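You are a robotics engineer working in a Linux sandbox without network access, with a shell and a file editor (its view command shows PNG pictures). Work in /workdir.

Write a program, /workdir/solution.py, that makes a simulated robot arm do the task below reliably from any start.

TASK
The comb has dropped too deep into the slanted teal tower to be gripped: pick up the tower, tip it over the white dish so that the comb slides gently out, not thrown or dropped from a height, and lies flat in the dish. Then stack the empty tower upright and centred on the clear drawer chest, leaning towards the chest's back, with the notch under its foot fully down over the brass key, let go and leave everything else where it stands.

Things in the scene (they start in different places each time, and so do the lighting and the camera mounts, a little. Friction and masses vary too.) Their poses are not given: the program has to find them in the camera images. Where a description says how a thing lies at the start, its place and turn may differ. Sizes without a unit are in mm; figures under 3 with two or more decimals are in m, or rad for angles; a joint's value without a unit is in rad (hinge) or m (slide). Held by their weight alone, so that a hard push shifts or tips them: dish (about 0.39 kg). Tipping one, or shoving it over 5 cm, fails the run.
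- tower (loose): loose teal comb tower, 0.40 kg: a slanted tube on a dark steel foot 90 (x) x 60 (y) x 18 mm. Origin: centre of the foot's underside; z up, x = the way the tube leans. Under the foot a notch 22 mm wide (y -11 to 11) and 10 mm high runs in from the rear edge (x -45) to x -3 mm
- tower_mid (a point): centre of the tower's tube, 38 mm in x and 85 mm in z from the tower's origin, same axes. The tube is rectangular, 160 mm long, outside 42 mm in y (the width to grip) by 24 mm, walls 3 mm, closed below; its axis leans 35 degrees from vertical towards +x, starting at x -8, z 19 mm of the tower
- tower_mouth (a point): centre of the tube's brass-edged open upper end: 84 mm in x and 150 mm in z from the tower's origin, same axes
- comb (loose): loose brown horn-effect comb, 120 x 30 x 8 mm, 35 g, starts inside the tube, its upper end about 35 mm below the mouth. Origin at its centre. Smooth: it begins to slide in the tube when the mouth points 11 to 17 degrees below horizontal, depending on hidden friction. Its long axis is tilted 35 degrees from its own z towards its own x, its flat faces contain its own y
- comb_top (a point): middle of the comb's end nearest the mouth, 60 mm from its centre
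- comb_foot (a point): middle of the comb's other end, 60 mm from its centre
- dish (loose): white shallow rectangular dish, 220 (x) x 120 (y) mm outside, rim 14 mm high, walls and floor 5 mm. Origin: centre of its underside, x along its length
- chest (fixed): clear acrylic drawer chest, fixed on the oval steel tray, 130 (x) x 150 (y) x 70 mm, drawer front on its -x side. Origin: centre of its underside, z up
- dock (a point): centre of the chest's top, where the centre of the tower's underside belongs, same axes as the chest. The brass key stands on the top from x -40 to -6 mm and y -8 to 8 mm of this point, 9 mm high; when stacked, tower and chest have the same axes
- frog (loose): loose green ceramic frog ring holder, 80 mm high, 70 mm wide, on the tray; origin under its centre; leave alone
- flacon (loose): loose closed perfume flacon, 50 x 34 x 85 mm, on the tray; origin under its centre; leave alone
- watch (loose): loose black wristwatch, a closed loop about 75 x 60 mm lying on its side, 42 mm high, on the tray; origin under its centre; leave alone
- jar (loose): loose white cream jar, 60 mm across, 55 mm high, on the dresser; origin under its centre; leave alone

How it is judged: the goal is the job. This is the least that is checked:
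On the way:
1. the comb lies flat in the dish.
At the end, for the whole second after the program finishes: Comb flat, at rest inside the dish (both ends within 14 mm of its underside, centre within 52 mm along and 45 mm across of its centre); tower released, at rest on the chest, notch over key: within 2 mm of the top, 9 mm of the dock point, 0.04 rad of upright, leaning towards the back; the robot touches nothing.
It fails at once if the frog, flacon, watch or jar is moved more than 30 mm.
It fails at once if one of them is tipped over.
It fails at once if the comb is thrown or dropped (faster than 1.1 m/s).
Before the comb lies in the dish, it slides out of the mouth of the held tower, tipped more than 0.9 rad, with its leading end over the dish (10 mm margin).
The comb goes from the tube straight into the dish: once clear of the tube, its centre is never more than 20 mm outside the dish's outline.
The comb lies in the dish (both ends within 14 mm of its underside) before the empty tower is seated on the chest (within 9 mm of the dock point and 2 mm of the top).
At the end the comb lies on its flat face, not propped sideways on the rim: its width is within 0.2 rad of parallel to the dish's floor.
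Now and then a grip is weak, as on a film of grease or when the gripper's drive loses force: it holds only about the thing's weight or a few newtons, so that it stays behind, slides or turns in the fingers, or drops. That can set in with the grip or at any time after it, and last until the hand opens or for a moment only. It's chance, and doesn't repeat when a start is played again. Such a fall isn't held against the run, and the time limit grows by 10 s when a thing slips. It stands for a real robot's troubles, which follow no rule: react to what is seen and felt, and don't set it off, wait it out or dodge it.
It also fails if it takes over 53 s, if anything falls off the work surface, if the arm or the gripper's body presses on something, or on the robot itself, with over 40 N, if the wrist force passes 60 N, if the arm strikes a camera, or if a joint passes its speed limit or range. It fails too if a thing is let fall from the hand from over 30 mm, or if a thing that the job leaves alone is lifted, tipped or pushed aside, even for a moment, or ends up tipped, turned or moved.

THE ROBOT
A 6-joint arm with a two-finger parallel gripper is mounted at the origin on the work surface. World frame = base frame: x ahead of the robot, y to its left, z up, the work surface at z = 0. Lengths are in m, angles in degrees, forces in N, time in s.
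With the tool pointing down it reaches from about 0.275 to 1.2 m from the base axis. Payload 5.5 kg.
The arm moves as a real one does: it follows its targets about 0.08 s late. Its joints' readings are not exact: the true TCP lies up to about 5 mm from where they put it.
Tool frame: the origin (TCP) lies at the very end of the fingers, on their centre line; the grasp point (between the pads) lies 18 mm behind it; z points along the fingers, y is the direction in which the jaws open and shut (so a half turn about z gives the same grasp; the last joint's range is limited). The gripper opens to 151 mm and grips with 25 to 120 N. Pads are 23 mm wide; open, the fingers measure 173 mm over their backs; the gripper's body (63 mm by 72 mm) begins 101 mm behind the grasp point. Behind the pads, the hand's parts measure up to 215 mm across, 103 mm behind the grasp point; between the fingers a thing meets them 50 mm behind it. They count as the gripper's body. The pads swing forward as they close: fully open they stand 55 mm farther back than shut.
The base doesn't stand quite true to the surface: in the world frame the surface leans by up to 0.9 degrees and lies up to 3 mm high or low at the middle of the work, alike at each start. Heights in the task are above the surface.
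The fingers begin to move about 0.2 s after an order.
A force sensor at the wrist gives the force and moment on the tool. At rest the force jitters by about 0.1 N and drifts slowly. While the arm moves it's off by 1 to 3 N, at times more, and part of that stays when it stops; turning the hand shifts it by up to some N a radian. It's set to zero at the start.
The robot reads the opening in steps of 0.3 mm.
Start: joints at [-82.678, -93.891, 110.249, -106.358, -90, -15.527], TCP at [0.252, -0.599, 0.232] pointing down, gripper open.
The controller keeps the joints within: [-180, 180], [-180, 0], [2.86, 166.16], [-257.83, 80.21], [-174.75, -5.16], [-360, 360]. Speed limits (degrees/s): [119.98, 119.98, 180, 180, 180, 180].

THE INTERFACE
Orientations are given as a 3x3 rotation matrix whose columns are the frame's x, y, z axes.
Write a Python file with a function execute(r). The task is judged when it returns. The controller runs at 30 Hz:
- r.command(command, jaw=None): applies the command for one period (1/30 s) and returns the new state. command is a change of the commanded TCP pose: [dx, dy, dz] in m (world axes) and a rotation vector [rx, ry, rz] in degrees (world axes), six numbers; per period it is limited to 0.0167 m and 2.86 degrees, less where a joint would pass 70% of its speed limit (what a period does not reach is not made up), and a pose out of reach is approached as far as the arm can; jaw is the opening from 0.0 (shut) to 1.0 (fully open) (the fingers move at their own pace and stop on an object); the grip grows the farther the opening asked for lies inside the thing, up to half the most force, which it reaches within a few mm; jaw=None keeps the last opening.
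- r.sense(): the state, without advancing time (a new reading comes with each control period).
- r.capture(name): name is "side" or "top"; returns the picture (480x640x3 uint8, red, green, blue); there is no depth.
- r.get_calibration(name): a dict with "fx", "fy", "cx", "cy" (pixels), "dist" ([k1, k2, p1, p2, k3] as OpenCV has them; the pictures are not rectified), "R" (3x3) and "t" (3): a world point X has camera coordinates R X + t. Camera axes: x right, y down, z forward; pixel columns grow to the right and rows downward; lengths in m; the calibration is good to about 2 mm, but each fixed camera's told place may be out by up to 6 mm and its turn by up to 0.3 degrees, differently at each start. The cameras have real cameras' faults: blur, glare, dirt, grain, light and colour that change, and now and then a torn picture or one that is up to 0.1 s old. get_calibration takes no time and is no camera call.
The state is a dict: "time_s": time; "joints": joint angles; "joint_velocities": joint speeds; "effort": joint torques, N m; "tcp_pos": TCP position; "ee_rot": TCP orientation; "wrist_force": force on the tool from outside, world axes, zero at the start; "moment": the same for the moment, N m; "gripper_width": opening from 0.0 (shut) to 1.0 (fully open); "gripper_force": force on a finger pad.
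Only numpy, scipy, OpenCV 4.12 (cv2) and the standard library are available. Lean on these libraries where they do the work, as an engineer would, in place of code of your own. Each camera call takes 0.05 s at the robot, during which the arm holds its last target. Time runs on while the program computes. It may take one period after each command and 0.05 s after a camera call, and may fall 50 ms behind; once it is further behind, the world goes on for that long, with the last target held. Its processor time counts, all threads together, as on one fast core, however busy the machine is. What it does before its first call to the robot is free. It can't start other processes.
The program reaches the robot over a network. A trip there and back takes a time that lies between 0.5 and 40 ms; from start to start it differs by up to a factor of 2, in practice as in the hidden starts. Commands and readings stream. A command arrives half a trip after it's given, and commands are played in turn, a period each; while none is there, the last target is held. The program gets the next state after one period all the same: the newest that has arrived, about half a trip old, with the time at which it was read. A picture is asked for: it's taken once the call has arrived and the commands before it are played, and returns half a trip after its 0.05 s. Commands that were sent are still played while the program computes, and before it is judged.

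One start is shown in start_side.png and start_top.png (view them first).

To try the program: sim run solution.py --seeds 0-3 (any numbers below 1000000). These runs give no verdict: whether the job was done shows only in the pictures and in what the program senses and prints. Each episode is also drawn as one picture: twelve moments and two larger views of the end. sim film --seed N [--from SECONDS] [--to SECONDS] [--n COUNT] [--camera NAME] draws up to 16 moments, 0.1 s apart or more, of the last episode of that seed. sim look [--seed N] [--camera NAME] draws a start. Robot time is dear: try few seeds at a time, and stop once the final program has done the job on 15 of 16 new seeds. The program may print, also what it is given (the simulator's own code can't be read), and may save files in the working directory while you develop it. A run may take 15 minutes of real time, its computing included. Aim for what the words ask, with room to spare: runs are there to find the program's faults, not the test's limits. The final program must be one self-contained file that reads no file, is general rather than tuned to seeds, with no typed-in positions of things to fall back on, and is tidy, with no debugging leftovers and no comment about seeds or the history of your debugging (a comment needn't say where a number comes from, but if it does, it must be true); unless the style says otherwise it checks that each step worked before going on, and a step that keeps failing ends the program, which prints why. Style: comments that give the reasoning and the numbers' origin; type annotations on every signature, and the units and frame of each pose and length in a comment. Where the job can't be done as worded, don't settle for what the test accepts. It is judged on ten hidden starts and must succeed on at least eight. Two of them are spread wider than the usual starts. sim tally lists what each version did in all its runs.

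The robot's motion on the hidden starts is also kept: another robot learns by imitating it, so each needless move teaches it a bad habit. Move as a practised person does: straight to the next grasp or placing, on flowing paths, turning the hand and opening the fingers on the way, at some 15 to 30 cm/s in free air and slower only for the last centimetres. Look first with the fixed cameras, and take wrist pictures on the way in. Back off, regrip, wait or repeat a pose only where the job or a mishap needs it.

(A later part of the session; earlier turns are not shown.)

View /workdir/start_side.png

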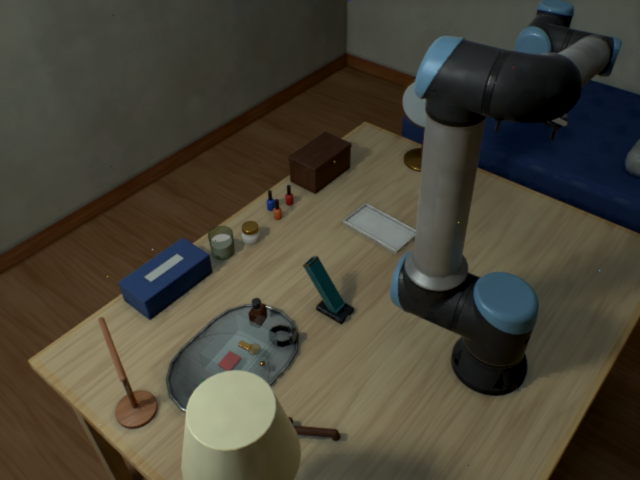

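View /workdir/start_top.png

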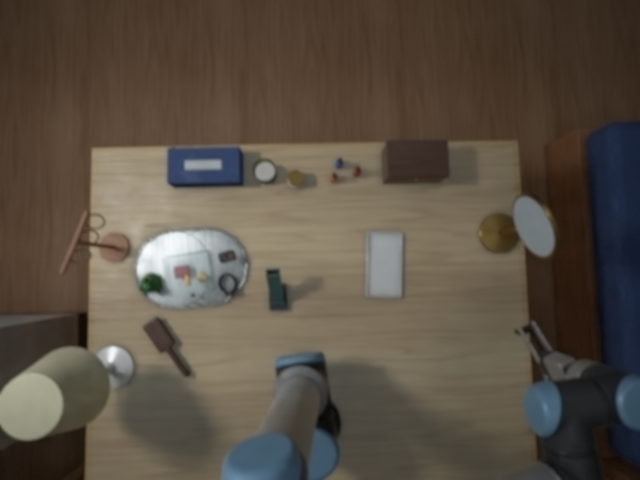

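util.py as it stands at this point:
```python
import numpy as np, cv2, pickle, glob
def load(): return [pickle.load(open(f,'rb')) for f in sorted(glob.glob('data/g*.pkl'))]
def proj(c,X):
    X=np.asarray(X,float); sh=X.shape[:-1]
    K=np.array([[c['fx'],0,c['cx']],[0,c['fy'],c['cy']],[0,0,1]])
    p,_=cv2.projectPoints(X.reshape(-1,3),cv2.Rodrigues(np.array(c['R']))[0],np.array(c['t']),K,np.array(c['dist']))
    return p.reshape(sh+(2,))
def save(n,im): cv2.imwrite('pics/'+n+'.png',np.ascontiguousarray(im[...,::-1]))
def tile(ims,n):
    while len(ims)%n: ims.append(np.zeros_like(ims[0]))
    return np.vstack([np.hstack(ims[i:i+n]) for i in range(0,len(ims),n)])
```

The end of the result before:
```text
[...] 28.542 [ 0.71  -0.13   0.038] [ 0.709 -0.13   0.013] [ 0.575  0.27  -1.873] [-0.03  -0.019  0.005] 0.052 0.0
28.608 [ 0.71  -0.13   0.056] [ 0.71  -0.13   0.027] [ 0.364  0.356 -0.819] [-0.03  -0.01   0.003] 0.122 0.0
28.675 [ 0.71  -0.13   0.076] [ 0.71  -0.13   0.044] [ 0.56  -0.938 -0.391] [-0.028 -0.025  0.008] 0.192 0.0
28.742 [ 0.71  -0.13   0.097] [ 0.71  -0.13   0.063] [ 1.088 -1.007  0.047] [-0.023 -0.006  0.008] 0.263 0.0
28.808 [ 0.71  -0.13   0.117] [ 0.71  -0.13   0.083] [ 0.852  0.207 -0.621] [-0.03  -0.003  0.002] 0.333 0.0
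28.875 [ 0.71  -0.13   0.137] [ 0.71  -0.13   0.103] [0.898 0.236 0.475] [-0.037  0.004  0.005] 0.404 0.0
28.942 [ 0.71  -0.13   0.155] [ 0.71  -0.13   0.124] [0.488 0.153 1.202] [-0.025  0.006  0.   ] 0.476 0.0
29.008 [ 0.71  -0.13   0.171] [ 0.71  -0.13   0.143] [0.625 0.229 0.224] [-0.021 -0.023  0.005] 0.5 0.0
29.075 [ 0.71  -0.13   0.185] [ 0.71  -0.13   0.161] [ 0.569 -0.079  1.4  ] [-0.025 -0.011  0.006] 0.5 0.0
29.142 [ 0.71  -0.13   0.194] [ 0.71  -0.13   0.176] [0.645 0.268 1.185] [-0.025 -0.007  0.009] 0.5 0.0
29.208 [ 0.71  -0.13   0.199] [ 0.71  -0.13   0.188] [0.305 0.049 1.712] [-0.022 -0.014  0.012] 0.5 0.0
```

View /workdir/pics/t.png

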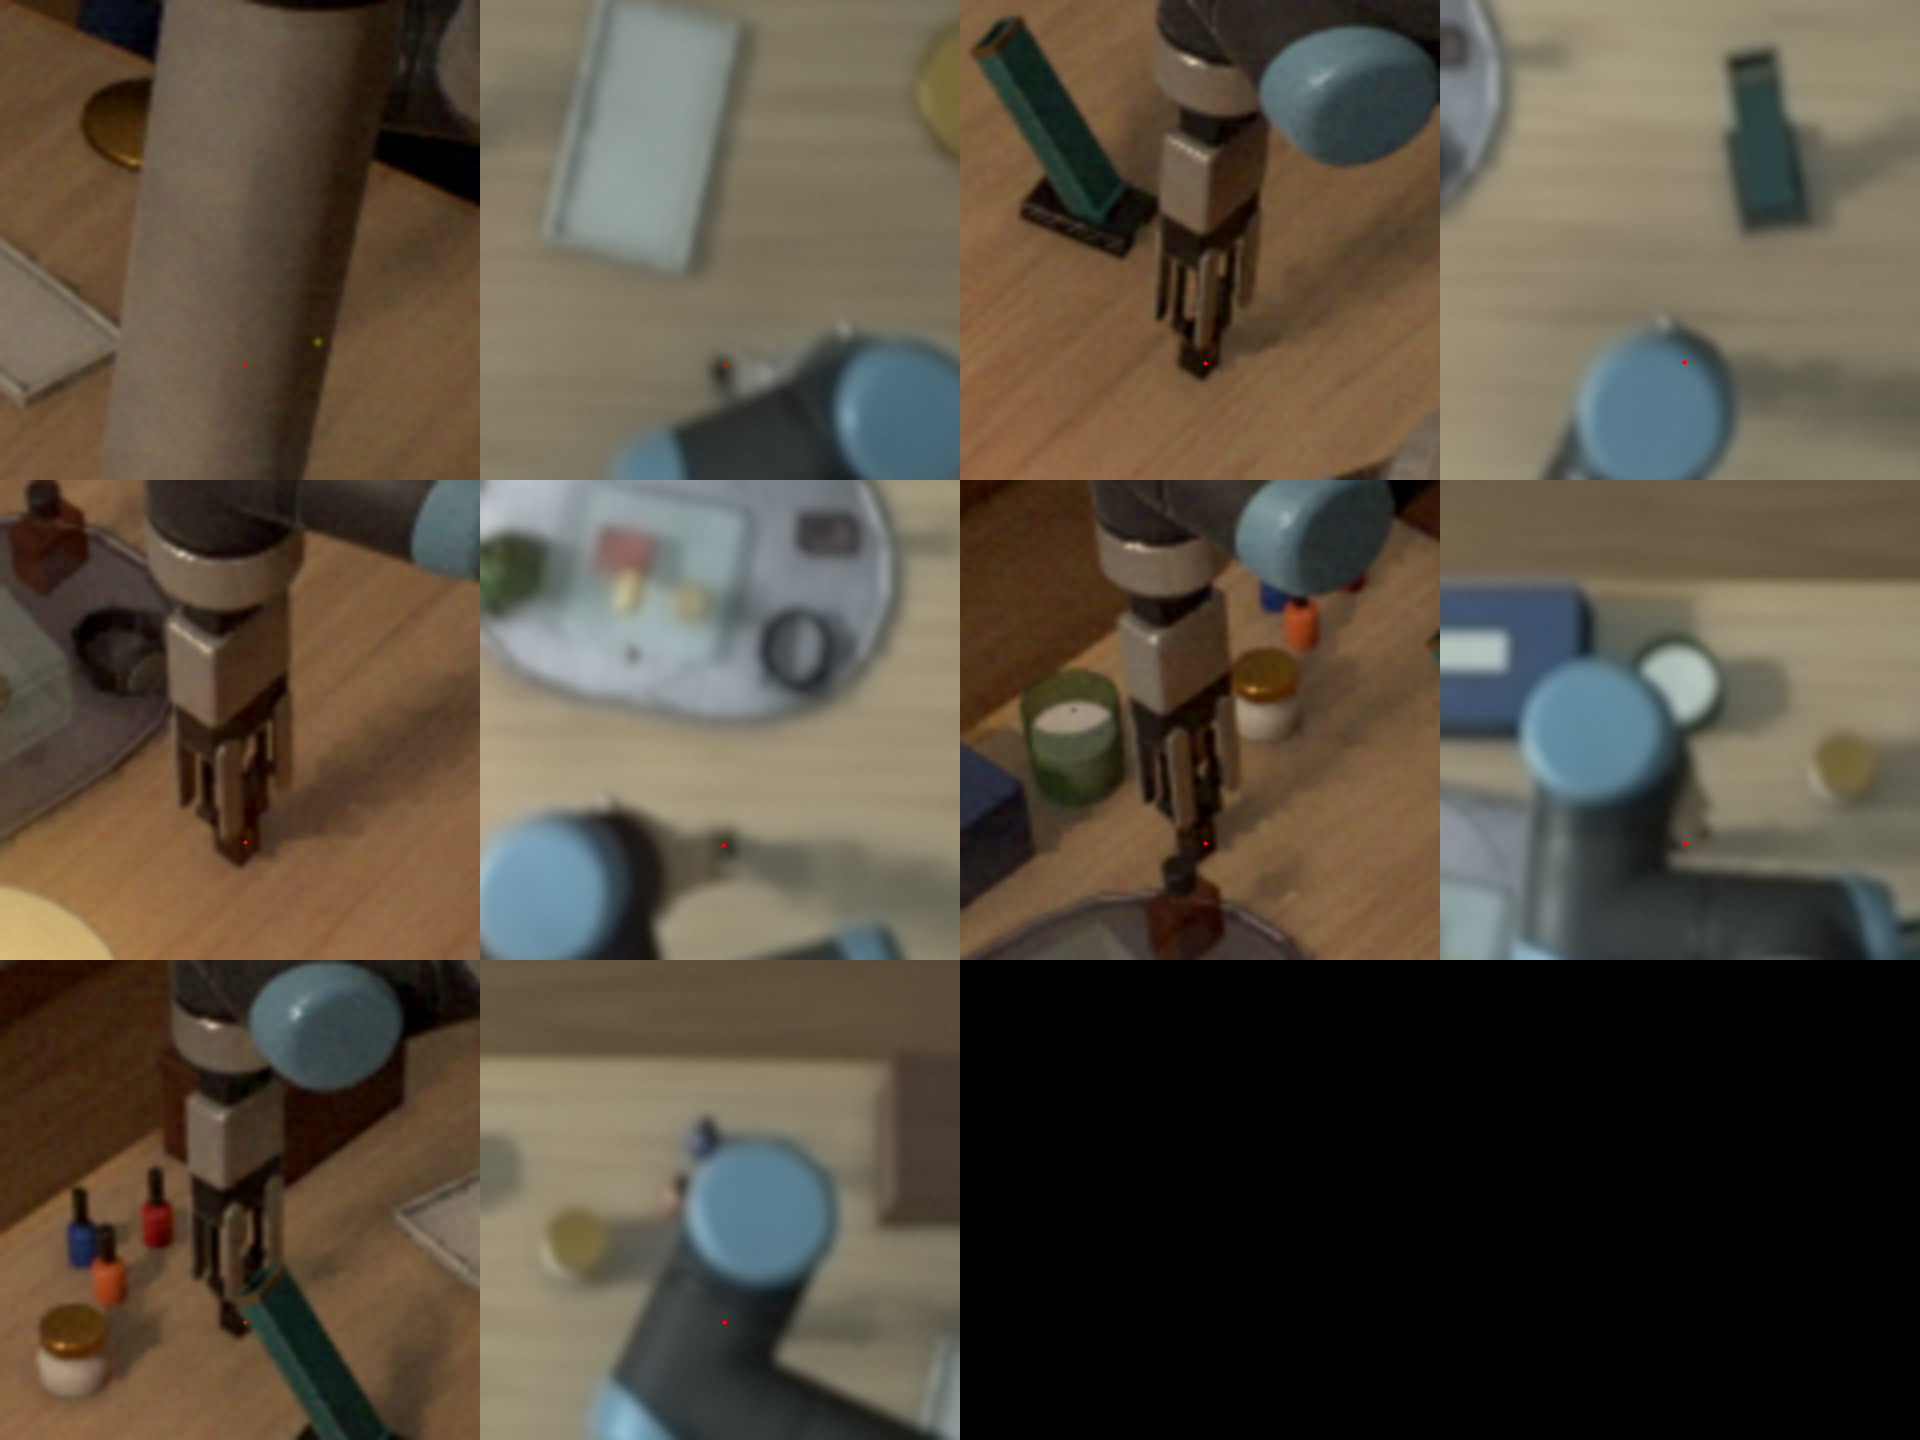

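```bash
cd /workdir; python3 -c "
from util import *
D=load();A=[];B=[]
for d in D:
  im=np.mean(d['side'][:2],0).astype(np.float32)[170:400,150:450]
  m=np.median(im.reshape(-1,3),0);n=im/m*np.array([170,140,100])
  R,G,Bl=n.transpose(2,0,1)
  t=(np.minimum(G,Bl*1.25)-R)/(G+R+30)-np.maximum(0,Bl-G*1.05)/(G+R+30)*2
  A.append(np.hstack([n.clip(0,255).astype(np.uint8),np.repeat((t*500+60).clip(0,255).astype(np.uint8)[...,None],3,2)]))
  g=[cv2.cvtColor(x,cv2.COLOR_RGB2GRAY).astype(np.float32) for x in d['side']]
  print(m.round(),[np.round(cv2.phaseCorrelate(g[0].copy(),x.copy())[0],2).tolist() for x in g[1:4]],[round(float(x.mean()),1) for x in g],np.std(g[0]-g[1]).round(1))
save('t',tile(A,3))
"
```

View /workdir/pics/t.png

```text
[169. 156. 128.] [[-0.0, -0.01], [-0.0, 0.0], [-0.0, -0.0]] [112.3, 112.1, 112.0, 112.4, 112.3, 112.0] 2.9
[163. 144. 118.] [[-0.01, 0.0], [-0.0, -0.0], [0.0, -0.0]] [113.4, 113.4, 113.4, 113.4, 113.4, 113.4] 0.6
[169. 148. 126.] [[0.01, 0.0], [-0.0, 0.0], [0.0, -0.0]] [112.6, 112.5, 112.5, 112.6] 0.6
[122. 101.  70.] [[-0.0, -0.0], [0.0, 0.0], [0.01, -0.0]] [76.4, 76.5, 76.5, 76.5] 0.8
[112.  86.  59.] [[0.0, 0.01], [0.01, 0.0], [0.01, 0.01]] [70.4, 70.2, 70.4, 70.5] 3.2
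[242. 220. 186.] [[0.0, 0.0], [0.01, -0.01], [0.01, -0.01]] [165.4, 165.4, 165.5, 165.5] 1.5
[130. 111.  89.] [[-0.0, 0.0], [-0.0, 0.0], [-0.01, 0.0]] [97.9, 98.1, 101.5, 98.9] 6.1
[206. 186. 146.] [[-0.0, 0.0], [-0.01, 0.0], [-0.0, 0.01]] [139.5, 139.4, 139.6, 139.3] 4.8
[160. 137. 120.] [[0.0, -0.0], [-0.0, 0.0], [0.0, 0.0]] [106.3, 106.4, 106.3, 106.3] 1.3
[157. 146. 124.] [[-0.0, -0.01], [-0.0, -0.0], [-0.0, -0.0]] [112.8, 112.8, 112.7, 112.7] 0.7
[105.  94.  75.] [[0.0, 0.0], [-0.0, -0.0], [0.0, 0.0]] [78.7, 78.3, 77.8, 78.6] 6.5
[182. 150. 124.] [[-0.01, -0.01], [-0.02, -0.03], [-0.01, -0.0]] [116.4, 114.7, 114.0, 116.9] 20.8
[121. 118.  97.] [[0.01, -0.0], [0.01, 0.01], [0.01, 0.01]] [90.6, 90.7, 89.4, 90.0] 8.9
[104.  98.  80.] [[-0.0, 0.0], [0.0, 0.0], [0.0, 0.01]] [69.7, 69.7, 69.7, 69.7] 0.7
```

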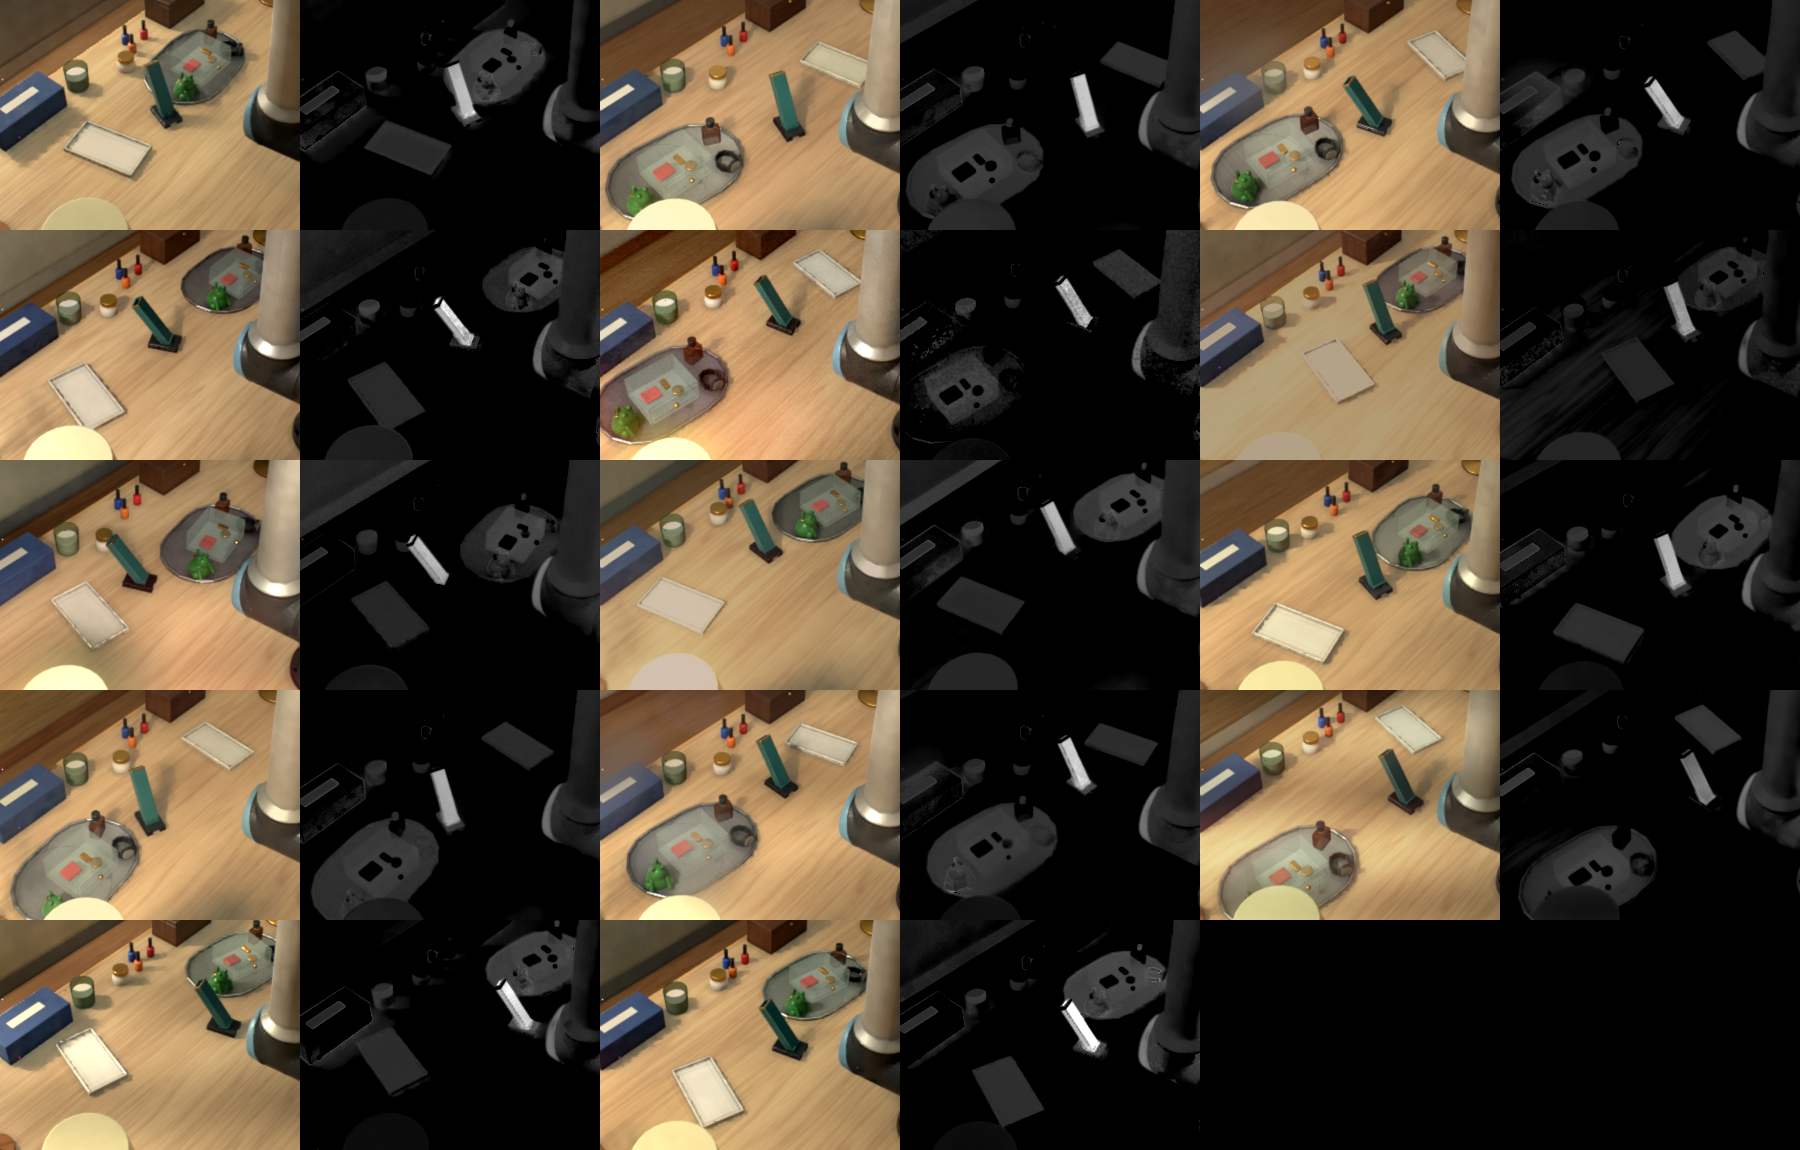

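```bash
cd /workdir; cat > p1.py <<'E'
from __future__ import annotations

from dataclasses import dataclass, replace
from itertools import product
from typing import Any, Callable, Sequence

import cv2
import numpy as np
from scipy import ndimage
from scipy.optimize import least_squares
from scipy.spatial.transform import Rotation

Array = np.ndarray
cv2.setNumThreads(1)


class Failure(Exception):
    """A step that cannot be made to work; the text says why."""


# ------------------------------------------------------------------ geometry

def pose(xyz: Sequence[float] = (0, 0, 0), yaw: float = 0.0, pitch: float = 0.0) -> Array:
    """Pose at xyz (m), turned by yaw about z and then by pitch about its own y (rad)."""
    out = np.eye(4)
    out[:3, :3] = Rotation.from_euler("ZY", [yaw, pitch]).as_matrix()
    out[:3, 3] = xyz
    return out


def nudge(step: Array) -> Array:
    """Pose of a small step: a shift (m) followed by a rotation vector (rad)."""
    out = np.eye(4)
    out[:3, :3] = cv2.Rodrigues(np.asarray(step[3:6], float))[0]
    out[:3, 3] = step[:3]
    return out


def apply(frame: Array, points: Array) -> Array:
    """Points (m) given in `frame`, expressed in the parent of that frame."""
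    return np.asarray(points) @ frame[:3, :3].T + frame[:3, 3]


def heading(frame: Array) -> float:
    """Yaw (rad, world) of a frame, read from its y axis so that pitch does not matter."""
    return float(np.arctan2(-frame[0, 1], frame[1, 1]))


def blend(a: Array, b: Array, share: float) -> Array:
    """The pose that lies `share` of the way from a to b."""
    turn = cv2.Rodrigues(a[:3, :3].T @ b[:3, :3])[0].ravel()
    out = a @ nudge(np.r_[0, 0, 0, share * turn])
    out[:3, 3] = a[:3, 3] + share * (b[:3, 3] - a[:3, 3])
    return out


def box(centre: Sequence[float], size: Sequence[float], pitch: float = 0.0) -> Array:
    """The eight corners (m) of a box."""
    return apply(pose(centre, 0, pitch), np.array(list(product((-0.5, 0.5), repeat=3))) * size)


def drum(centre: Sequence[float], radius: float, height: float) -> Array:
    """Points (m) on the two rims of an upright cylinder."""
    return np.array([(radius * np.cos(a), radius * np.sin(a), z) for z in (-height / 2, height / 2)
                     for a in np.arange(12) * np.pi / 6]) + centre


LEAN = np.radians(35)
TUBE_MID = np.array([0.038, 0.0, 0.085])
TUBE = box(TUBE_MID, (0.024, 0.042, 0.160), LEAN)
FOOT = box((0, 0, 0.009), (0.090, 0.060, 0.018))
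TOWER = (TUBE, FOOT)
DISH = box((0, 0, 0.007), (0.220, 0.120, 0.014))
SURFACE_Z = 0.0
WOOD = np.array([170, 140, 100], np.float32)
AREA_X, AREA_Y, CELL = (0.25, 0.85), (-0.62, 0.62), 0.004


@dataclass(frozen=True)
class View:
    """One fixed camera and a picture from it."""

    matrix: Array       # pinhole matrix, px
    dist: Array         # OpenCV distortion
    from_world: Array   # pose of the world in the camera frame, m
    image: Array        # float RGB, scaled so that the work surface has the colour WOOD

    def project(self, points: Array) -> Array:
        """Pixels of world points (m)."""
        local = apply(self.from_world, np.reshape(points, (-1, 3)))
        pixels = cv2.projectPoints(local, np.zeros(3), np.zeros(3), self.matrix, self.dist)[0]
        return pixels.reshape(np.shape(points)[:-1] + (2,))

    def at_height(self, pixel: Sequence[float], z: float) -> Array:
        """World point (m) at height z that is seen at a pixel."""
        flat = cv2.undistortPoints(np.array([[pixel]], float), self.matrix, self.dist)[0, 0]
        to_world = np.linalg.inv(self.from_world)
        ray, eye = to_world[:3, :3] @ np.r_[flat, 1], to_world[:3, 3]
        return eye + ray * (z - eye[2]) / ray[2]

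    def plan(self, picture: Array, z: float) -> Array:
        """A picture redrawn on the plane at height z (m): rows run along world x, columns along y."""
        cell_to_world = np.array([[0, CELL, AREA_X[0]], [CELL, 0, AREA_Y[0]], [0, 0, z], [0, 0, 1]])
        size = (round(np.ptp(AREA_Y) / CELL), round(np.ptp(AREA_X) / CELL))
        maps = cv2.initUndistortRectifyMap(self.matrix, self.dist, None,
                                           np.linalg.inv(self.from_world[:3] @ cell_to_world), size, cv2.CV_32FC1)
        return cv2.remap(picture, *maps, cv2.INTER_LINEAR)

    def anchored(self, seen: Array, true: Array) -> View:
        """This camera with its mounting corrected so that a thing seen at one world pose is at another."""
        return replace(self, from_world=self.from_world @ seen @ np.linalg.inv(true))


def make_view(calibration: dict[str, Any], pictures: Sequence[Array]) -> View:
    c = calibration
    from_world = np.eye(4)
    from_world[:3, :3], from_world[:3, 3] = c["R"], c["t"]
    image = pictures[0]
    if len(pictures) == 3:
        a, b, d = pictures
        image = np.maximum(np.minimum(a, b), np.minimum(np.maximum(a, b), d))
    view = View(np.array([[c["fx"], 0, c["cx"]], [0, c["fy"], c["cy"]], [0, 0, 1.0]]),
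                np.array(c["dist"], float), from_world, image.astype(np.float32))
    surface = np.median(view.plan(view.image, SURFACE_Z)[::4, ::4].reshape(-1, 3), axis=0)
    return replace(view, image=view.image * (WOOD / np.maximum(surface, 1)))


def sample(picture: Array, pixels: Array) -> Array:
    """Interpolated values of a picture at a 2-D array of pixels."""
    return cv2.remap(picture, pixels.astype(np.float32), None, cv2.INTER_LINEAR, borderMode=cv2.BORDER_REPLICATE)


def hull_sides(corners: Array) -> tuple[Array, Array]:
    """Indices of the convex outline of some pixels, and the outward normal of each of its sides."""
    order = cv2.convexHull(corners.astype(np.float32), returnPoints=False).ravel()
    side = corners[np.roll(order, -1)] - corners[order]
    return order, side[:, ::-1] * (1, -1) / (np.linalg.norm(side, axis=1, keepdims=True) + 1e-9)


def hull_distance(corners: Array, pixels: Array) -> Array:
    """How far (px) pixels lie outside the convex outline of `corners`; negative inside."""
    order, normals = hull_sides(corners)
    return (normals @ pixels.T - np.sum(normals * corners[order], axis=1)[:, None]).max(axis=0)


def outline(view: View, parts: Sequence[Array], frame: Array, covers: Sequence[Array] = ()) -> tuple[Array, Array, Array]:
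    """Points along the silhouette of convex parts at world pose `frame`."""
    shapes = [view.project(apply(frame, part)) for part in parts] + [view.project(cover) for cover in covers]
    found = []
    for index, part in enumerate(parts):
        order, normals = hull_sides(shapes[index])
        ends = np.roll(order, -1)
        counts = (np.linalg.norm(shapes[index][ends] - shapes[index][order], axis=1) / 1.5).astype(int)
        side = np.repeat(np.arange(len(order)), counts)
        share = np.concatenate([(np.arange(n) + 1) / (n + 1) for n in counts])[:, None]
        points = part[order[side]] * (1 - share) + part[ends[side]] * share
        pixels = view.project(apply(frame, points))
        free = np.ones(len(points), bool)
        for other, shape in enumerate(shapes):
            if other != index:
                free &= hull_distance(shape, pixels) > 1.5
        found.append((points[free], pixels[free], normals[side][free]))
    return tuple(np.concatenate(column) for column in zip(*found))


def fit_outline(views: Sequence[View], shade: Array, parts: Sequence[Array], guess: Array, spread: Sequence[float],
                covers: Sequence[Array] = (), reaches: Sequence[float] = (5, 3, 2, 2)) -> tuple[Array, float]:
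    """Slide a model's silhouette onto the edges in the pictures."""
    pictures = [view.image @ np.float32(shade) for view in views]
    axes = guess[:3, :3]
    def placed(step: Array) -> Array:
        out = guess.copy()
        out[:3, :3] = cv2.Rodrigues(step[3:6])[0] @ axes
        out[:3, 3] += step[:3]
        return out
    turn = pose(yaw=heading(guess))[:3, :3]
    basis = np.kron(np.eye(2), turn) * np.asarray(spread)
    state, support = np.zeros(6 + len(views)), 0.0
    for reach in reaches:
        frame = placed(basis @ state[:6])
        trials = [placed(basis @ (state[:6] + 0.01 * unit)) for unit in np.eye(6)]
        offsets = np.arange(-reach - 1, reach + 1.1, 0.5)
        rows, gaps, strengths = [], [], []
        for index, (view, picture) in enumerate(zip(views, pictures)):
            points, pixels, normals = outline(view, parts, frame, covers)
            if len(points) < 5:
                continue
            profile = sample(picture, pixels[:, None] + normals[:, None] * offsets[:, None])
            slope = ndimage.gaussian_filter1d(profile, 1.2, axis=1, order=1, mode="nearest") * 2
            best = 2 + np.argmax((slope * np.exp(-0.5 * (offsets / reach) ** 2))[:, 2:-2], axis=1)
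            left, peak, right = (slope[np.arange(len(best)), best + k] for k in (-1, 0, 1))
            fine = np.clip(0.5 * (right - left) / np.maximum(2 * peak - left - right, 1e-3), -2, 2)
            moved = view.project(np.array([apply(trial, points) for trial in trials]))
            row = np.zeros((len(points), len(state)))
            row[:, :6] = np.sum((moved - pixels) * normals, axis=2).T / 0.01
            row[:, 6 + index] = 0.5
            rows.append(row)
            gaps.append(offsets[best] + 0.5 * fine + row[:, :6] @ state[:6])
            strengths.append(np.clip(peak / 10, 0, 1))
        if not rows:
            return guess, 0.0
        rows, gaps, strengths = np.vstack(rows), np.concatenate(gaps), np.concatenate(strengths)
        for _ in range(8):
            miss = gaps - rows @ state
            weights = strengths / (1 + (miss / (0.25 * reach)) ** 2)
            state = np.linalg.solve(rows.T * weights @ rows + np.eye(len(state)), rows.T @ (weights * gaps))
        support = float(np.mean(strengths * (np.abs(gaps - rows @ state) < 0.8)))
    return placed(basis @ state[:6]), support

DARK = np.array([0.8, 0.2, 0.0])
PALE = np.array([1.0, 0.0, -2.0])
ON_SURFACE = (0.02, 0.02, 0, 0, 0, 0.2)

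def teal(image: Array) -> Array:
    red, green, blue = cv2.split(image)
    return (np.minimum(green, 1.25 * blue) - red - 2 * np.maximum(0, blue - 1.05 * green)) / (green + red + 30)

def find_tower(side, top):
    tealness = cv2.GaussianBlur(teal(side.image), (0, 0), 2)
    plan = cv2.GaussianBlur(side.plan(tealness, SURFACE_Z + TUBE_MID[2]),(0,0),2)
    row, col = np.unravel_index(plan.argmax(), plan.shape)
    u, v = side.project(np.array([AREA_X[0] + row * CELL, AREA_Y[0] + col * CELL, SURFACE_Z + TUBE_MID[2]])).round().astype(int)
    labels = ndimage.label(tealness > 0.6 * tealness[v, u])[0]
    centre = ndimage.center_of_mass(labels == labels[v, u])[::-1]
    mid = side.at_height(centre, SURFACE_Z + TUBE_MID[2])
    guesses = [pose(mid, yaw) @ pose(-TUBE_MID) for yaw in np.radians(np.arange(0, 360, 10))]
    def contrast(frame):
        total = 0
        for view in (side, top):
            _, pixels, normals = outline(view, TOWER, frame)
            inner, outer = sample(view.image, np.array([pixels - 3 * normals, pixels + 3 * normals])) @ DARK
            total += np.mean(np.clip(outer - inner, 0, 60))
        return total
    guess = max(guesses, key=contrast)
    return [fit_outline([view], DARK, TOWER, guess, ON_SURFACE, reaches=(7,5,3,2,2)) for view in (side, top)]

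def find_dish(side, top):
    plans = [cv2.GaussianBlur(view.plan(view.image @ np.float32(-PALE), SURFACE_Z + 0.012), (0, 0), 1) for view in (side, top)]
    best=(-1e9,None)
    rows,cols=plans[0].shape
    def shifted(p,d): return cv2.warpAffine(p,np.array([[1,0,d[1]/CELL],[0,1,d[0]/CELL]]),(cols,rows),flags=cv2.INTER_NEAREST|cv2.WARP_INVERSE_MAP,borderMode=cv2.BORDER_REPLICATE)
    for yaw in np.radians(np.arange(-90,90,6)):
        turn=pose(yaw=yaw)[:2,:2]
        score=0
        for normal,half,spots in (((1,0),.11,(-.04,0,.04)),((0,1),.06,(-.09,-.03,.03,.09))):
            n=turn@normal;t=turn@normal[::-1]
            step=sum(np.clip(shifted(p,-.012*n)-shifted(p,.012*n),-40,40) for p in plans)
            for sign in (1,-1):
                score=score+sum(sign*shifted(step,sign*half*n+s*t) for s in spots)
        if score.max()>best[0]:
            row,col=np.unravel_index(score.argmax(),score.shape)
            best=(score.max(),pose((AREA_X[0] + row * CELL, AREA_Y[0] + col * CELL, SURFACE_Z),yaw))
    return best[0]/28/40,[fit_outline([view], PALE, [DISH], best[1], ON_SURFACE) for view in (side, top)]
E
cat > t1.py <<'E'
from util import *
from p1 import *
import time
np.set_printoptions(precision=1,suppress=True,linewidth=200)
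def f(T): return np.r_[T[:2,3]*1000,np.degrees(heading(T))]
ims=[];A=[]
for d in load():
    t0=time.time();V=[make_view(d[n+'_cal'],d[n][:3]) for n in('side','top')];t1=time.time()
    a=find_tower(*V);t2=time.time();sc,b=find_dish(*V);t3=time.time()
    print(f(a[0][0]),f(a[1][0])-f(a[0][0]),'%.2f %.2f'%(a[0][1],a[1][1]),'|',f(b[0][0]),f(b[1][0])-f(b[0][0]),'%.2f %.2f %.2f'%(sc,b[0][1],b[1][1]),'t %.2f %.2f %.2f'%(t1-t0,t2-t1,t3-t2))
    A.append(np.r_[f(a[1][0])-f(a[0][0]),f(b[1][0])-f(b[0][0])])
    for res,parts in((a,TOWER),(b,[DISH])):
      for v,(T,_) in zip(V,res):
        px=outline(v,parts,T)[1];c=px.mean(0).astype(int)-45
        k=cv2.resize(v.image[c[1]:c[1]+90,c[0]:c[0]+90],(270,270),interpolation=cv2.INTER_CUBIC).clip(0,255).astype(np.uint8)
        for p in ((px-c+.5)*3).astype(int).clip(0,269): k[p[1],p[0]]=(255,0,255)
        ims.append(k)
print(np.mean(A,0),np.std(A,0))
save('t',tile(ims,8))
E
OMP_NUM_THREADS=1 python3 t1.py
```

View /workdir/pics/t.png

```text
[534.   66.  -19.9] [ 0.9  7.6 -0.1] 0.80 0.83 | [581.3 264.   13.1] [-3.2 14.4 -0.2] 1.00 1.00 0.80 t 0.10 0.18 0.12
[448.   46.7 -21.1] [-9.5  2.5 -0.4] 0.95 0.44 | [ 511.4 -269.9    9.1] [ 16.1 -10.3  -0.2] 0.84 0.80 0.87 t 0.08 0.15 0.12
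[507.7  64.5  16.4] [-3.3 -9.1  0.5] 0.97 0.97 | [ 554.5 -320.4  -18. ] [ -3.1 -10.1   0.2] 0.93 0.76 0.98 t 0.01 0.15 0.12
[544.5  23.4  26.7] [-2.3 -1.7 -0. ] 1.00 0.96 | [574.4 322.8 -13.6] [-3.4 -4.6  0.1] 0.98 0.75 0.73 t 0.03 0.15 0.11
[535.2 -57.8  10.7] [  1.2 -11.2  -0.3] 0.97 1.00 | [ 583.9 -337.2  -12.6] [ -6.7 -10.2  -0.6] 0.99 0.77 0.92 t 0.01 0.14 0.11
[537.5 -37.1 -15.5] [-1.3 -4.2  0.5] 0.95 0.99 | [557.1 168.3 -18.2] [-6.7  0.7 -0.4] 0.95 0.79 0.84 t 0.01 0.14 0.11
[578.4  93.2  24.8] [-5.2 -4.   1. ] 0.97 0.99 | [597.6 278.3 -10.6] [-9.7  1.7 -0. ] 0.98 0.94 0.82 t 0.04 0.14 0.11
[585.4   2.8  -6. ] [-1.9 -8.8  0.1] 0.96 1.00 | [630.8 317.1  13.2] [-4.6 -4.4 -0.1] 1.00 0.99 0.79 t 0.01 0.14 0.11
[493.1  83.3 -12.8] [ 13.8 -17.2   0.1] 0.96 1.00 | [535.  349.6  17.1] [10.5 -9.4 -0.8] 0.90 0.88 0.73 t 0.01 0.14 0.11
[538.6 119.5 -22.4] [ 5.9  4.8 -0.2] 0.95 1.00 | [ 598.2 -276.6   -5. ] [ 4.   5.6 -0.4] 1.00 0.83 0.92 t 0.01 0.14 0.11
[561.6 -39.8  -2.6] [  7.  -14.8  -0.3] 0.98 1.00 | [ 594.5 -279.3   13.5] [  4.8 -16.   -0.3] 0.97 0.93 0.88 t 0.03 0.14 0.11
[440.3 -13.8  -1.6] [-13.2  -3.9   0.4] 0.96 1.00 | [ 643.5 -278.   -14.7] [-12.   -3.8  -0.1] 0.96 0.82 0.76 t 0.01 0.14 0.11
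[438.2 -52.3  16.3] [-2.1 -2.9 -0.8] 0.96 0.88 | [651.  301.9 -15.1] [-6.8  1.  -0.5] 0.99 0.79 0.89 t 0.01 0.13 0.12
[453.   38.7  15.8] [10.7 -2.4 -0.2] 0.96 0.90 | [524.9 309.7 -19.8] [ 6.6  6.3 -0.5] 1.00 0.79 0.88 t 0.04 0.14 0.11
[ 0.1 -4.7  0.  -1.  -2.8 -0.3] [7.1 6.8 0.5 7.8 8.  0.3]
```

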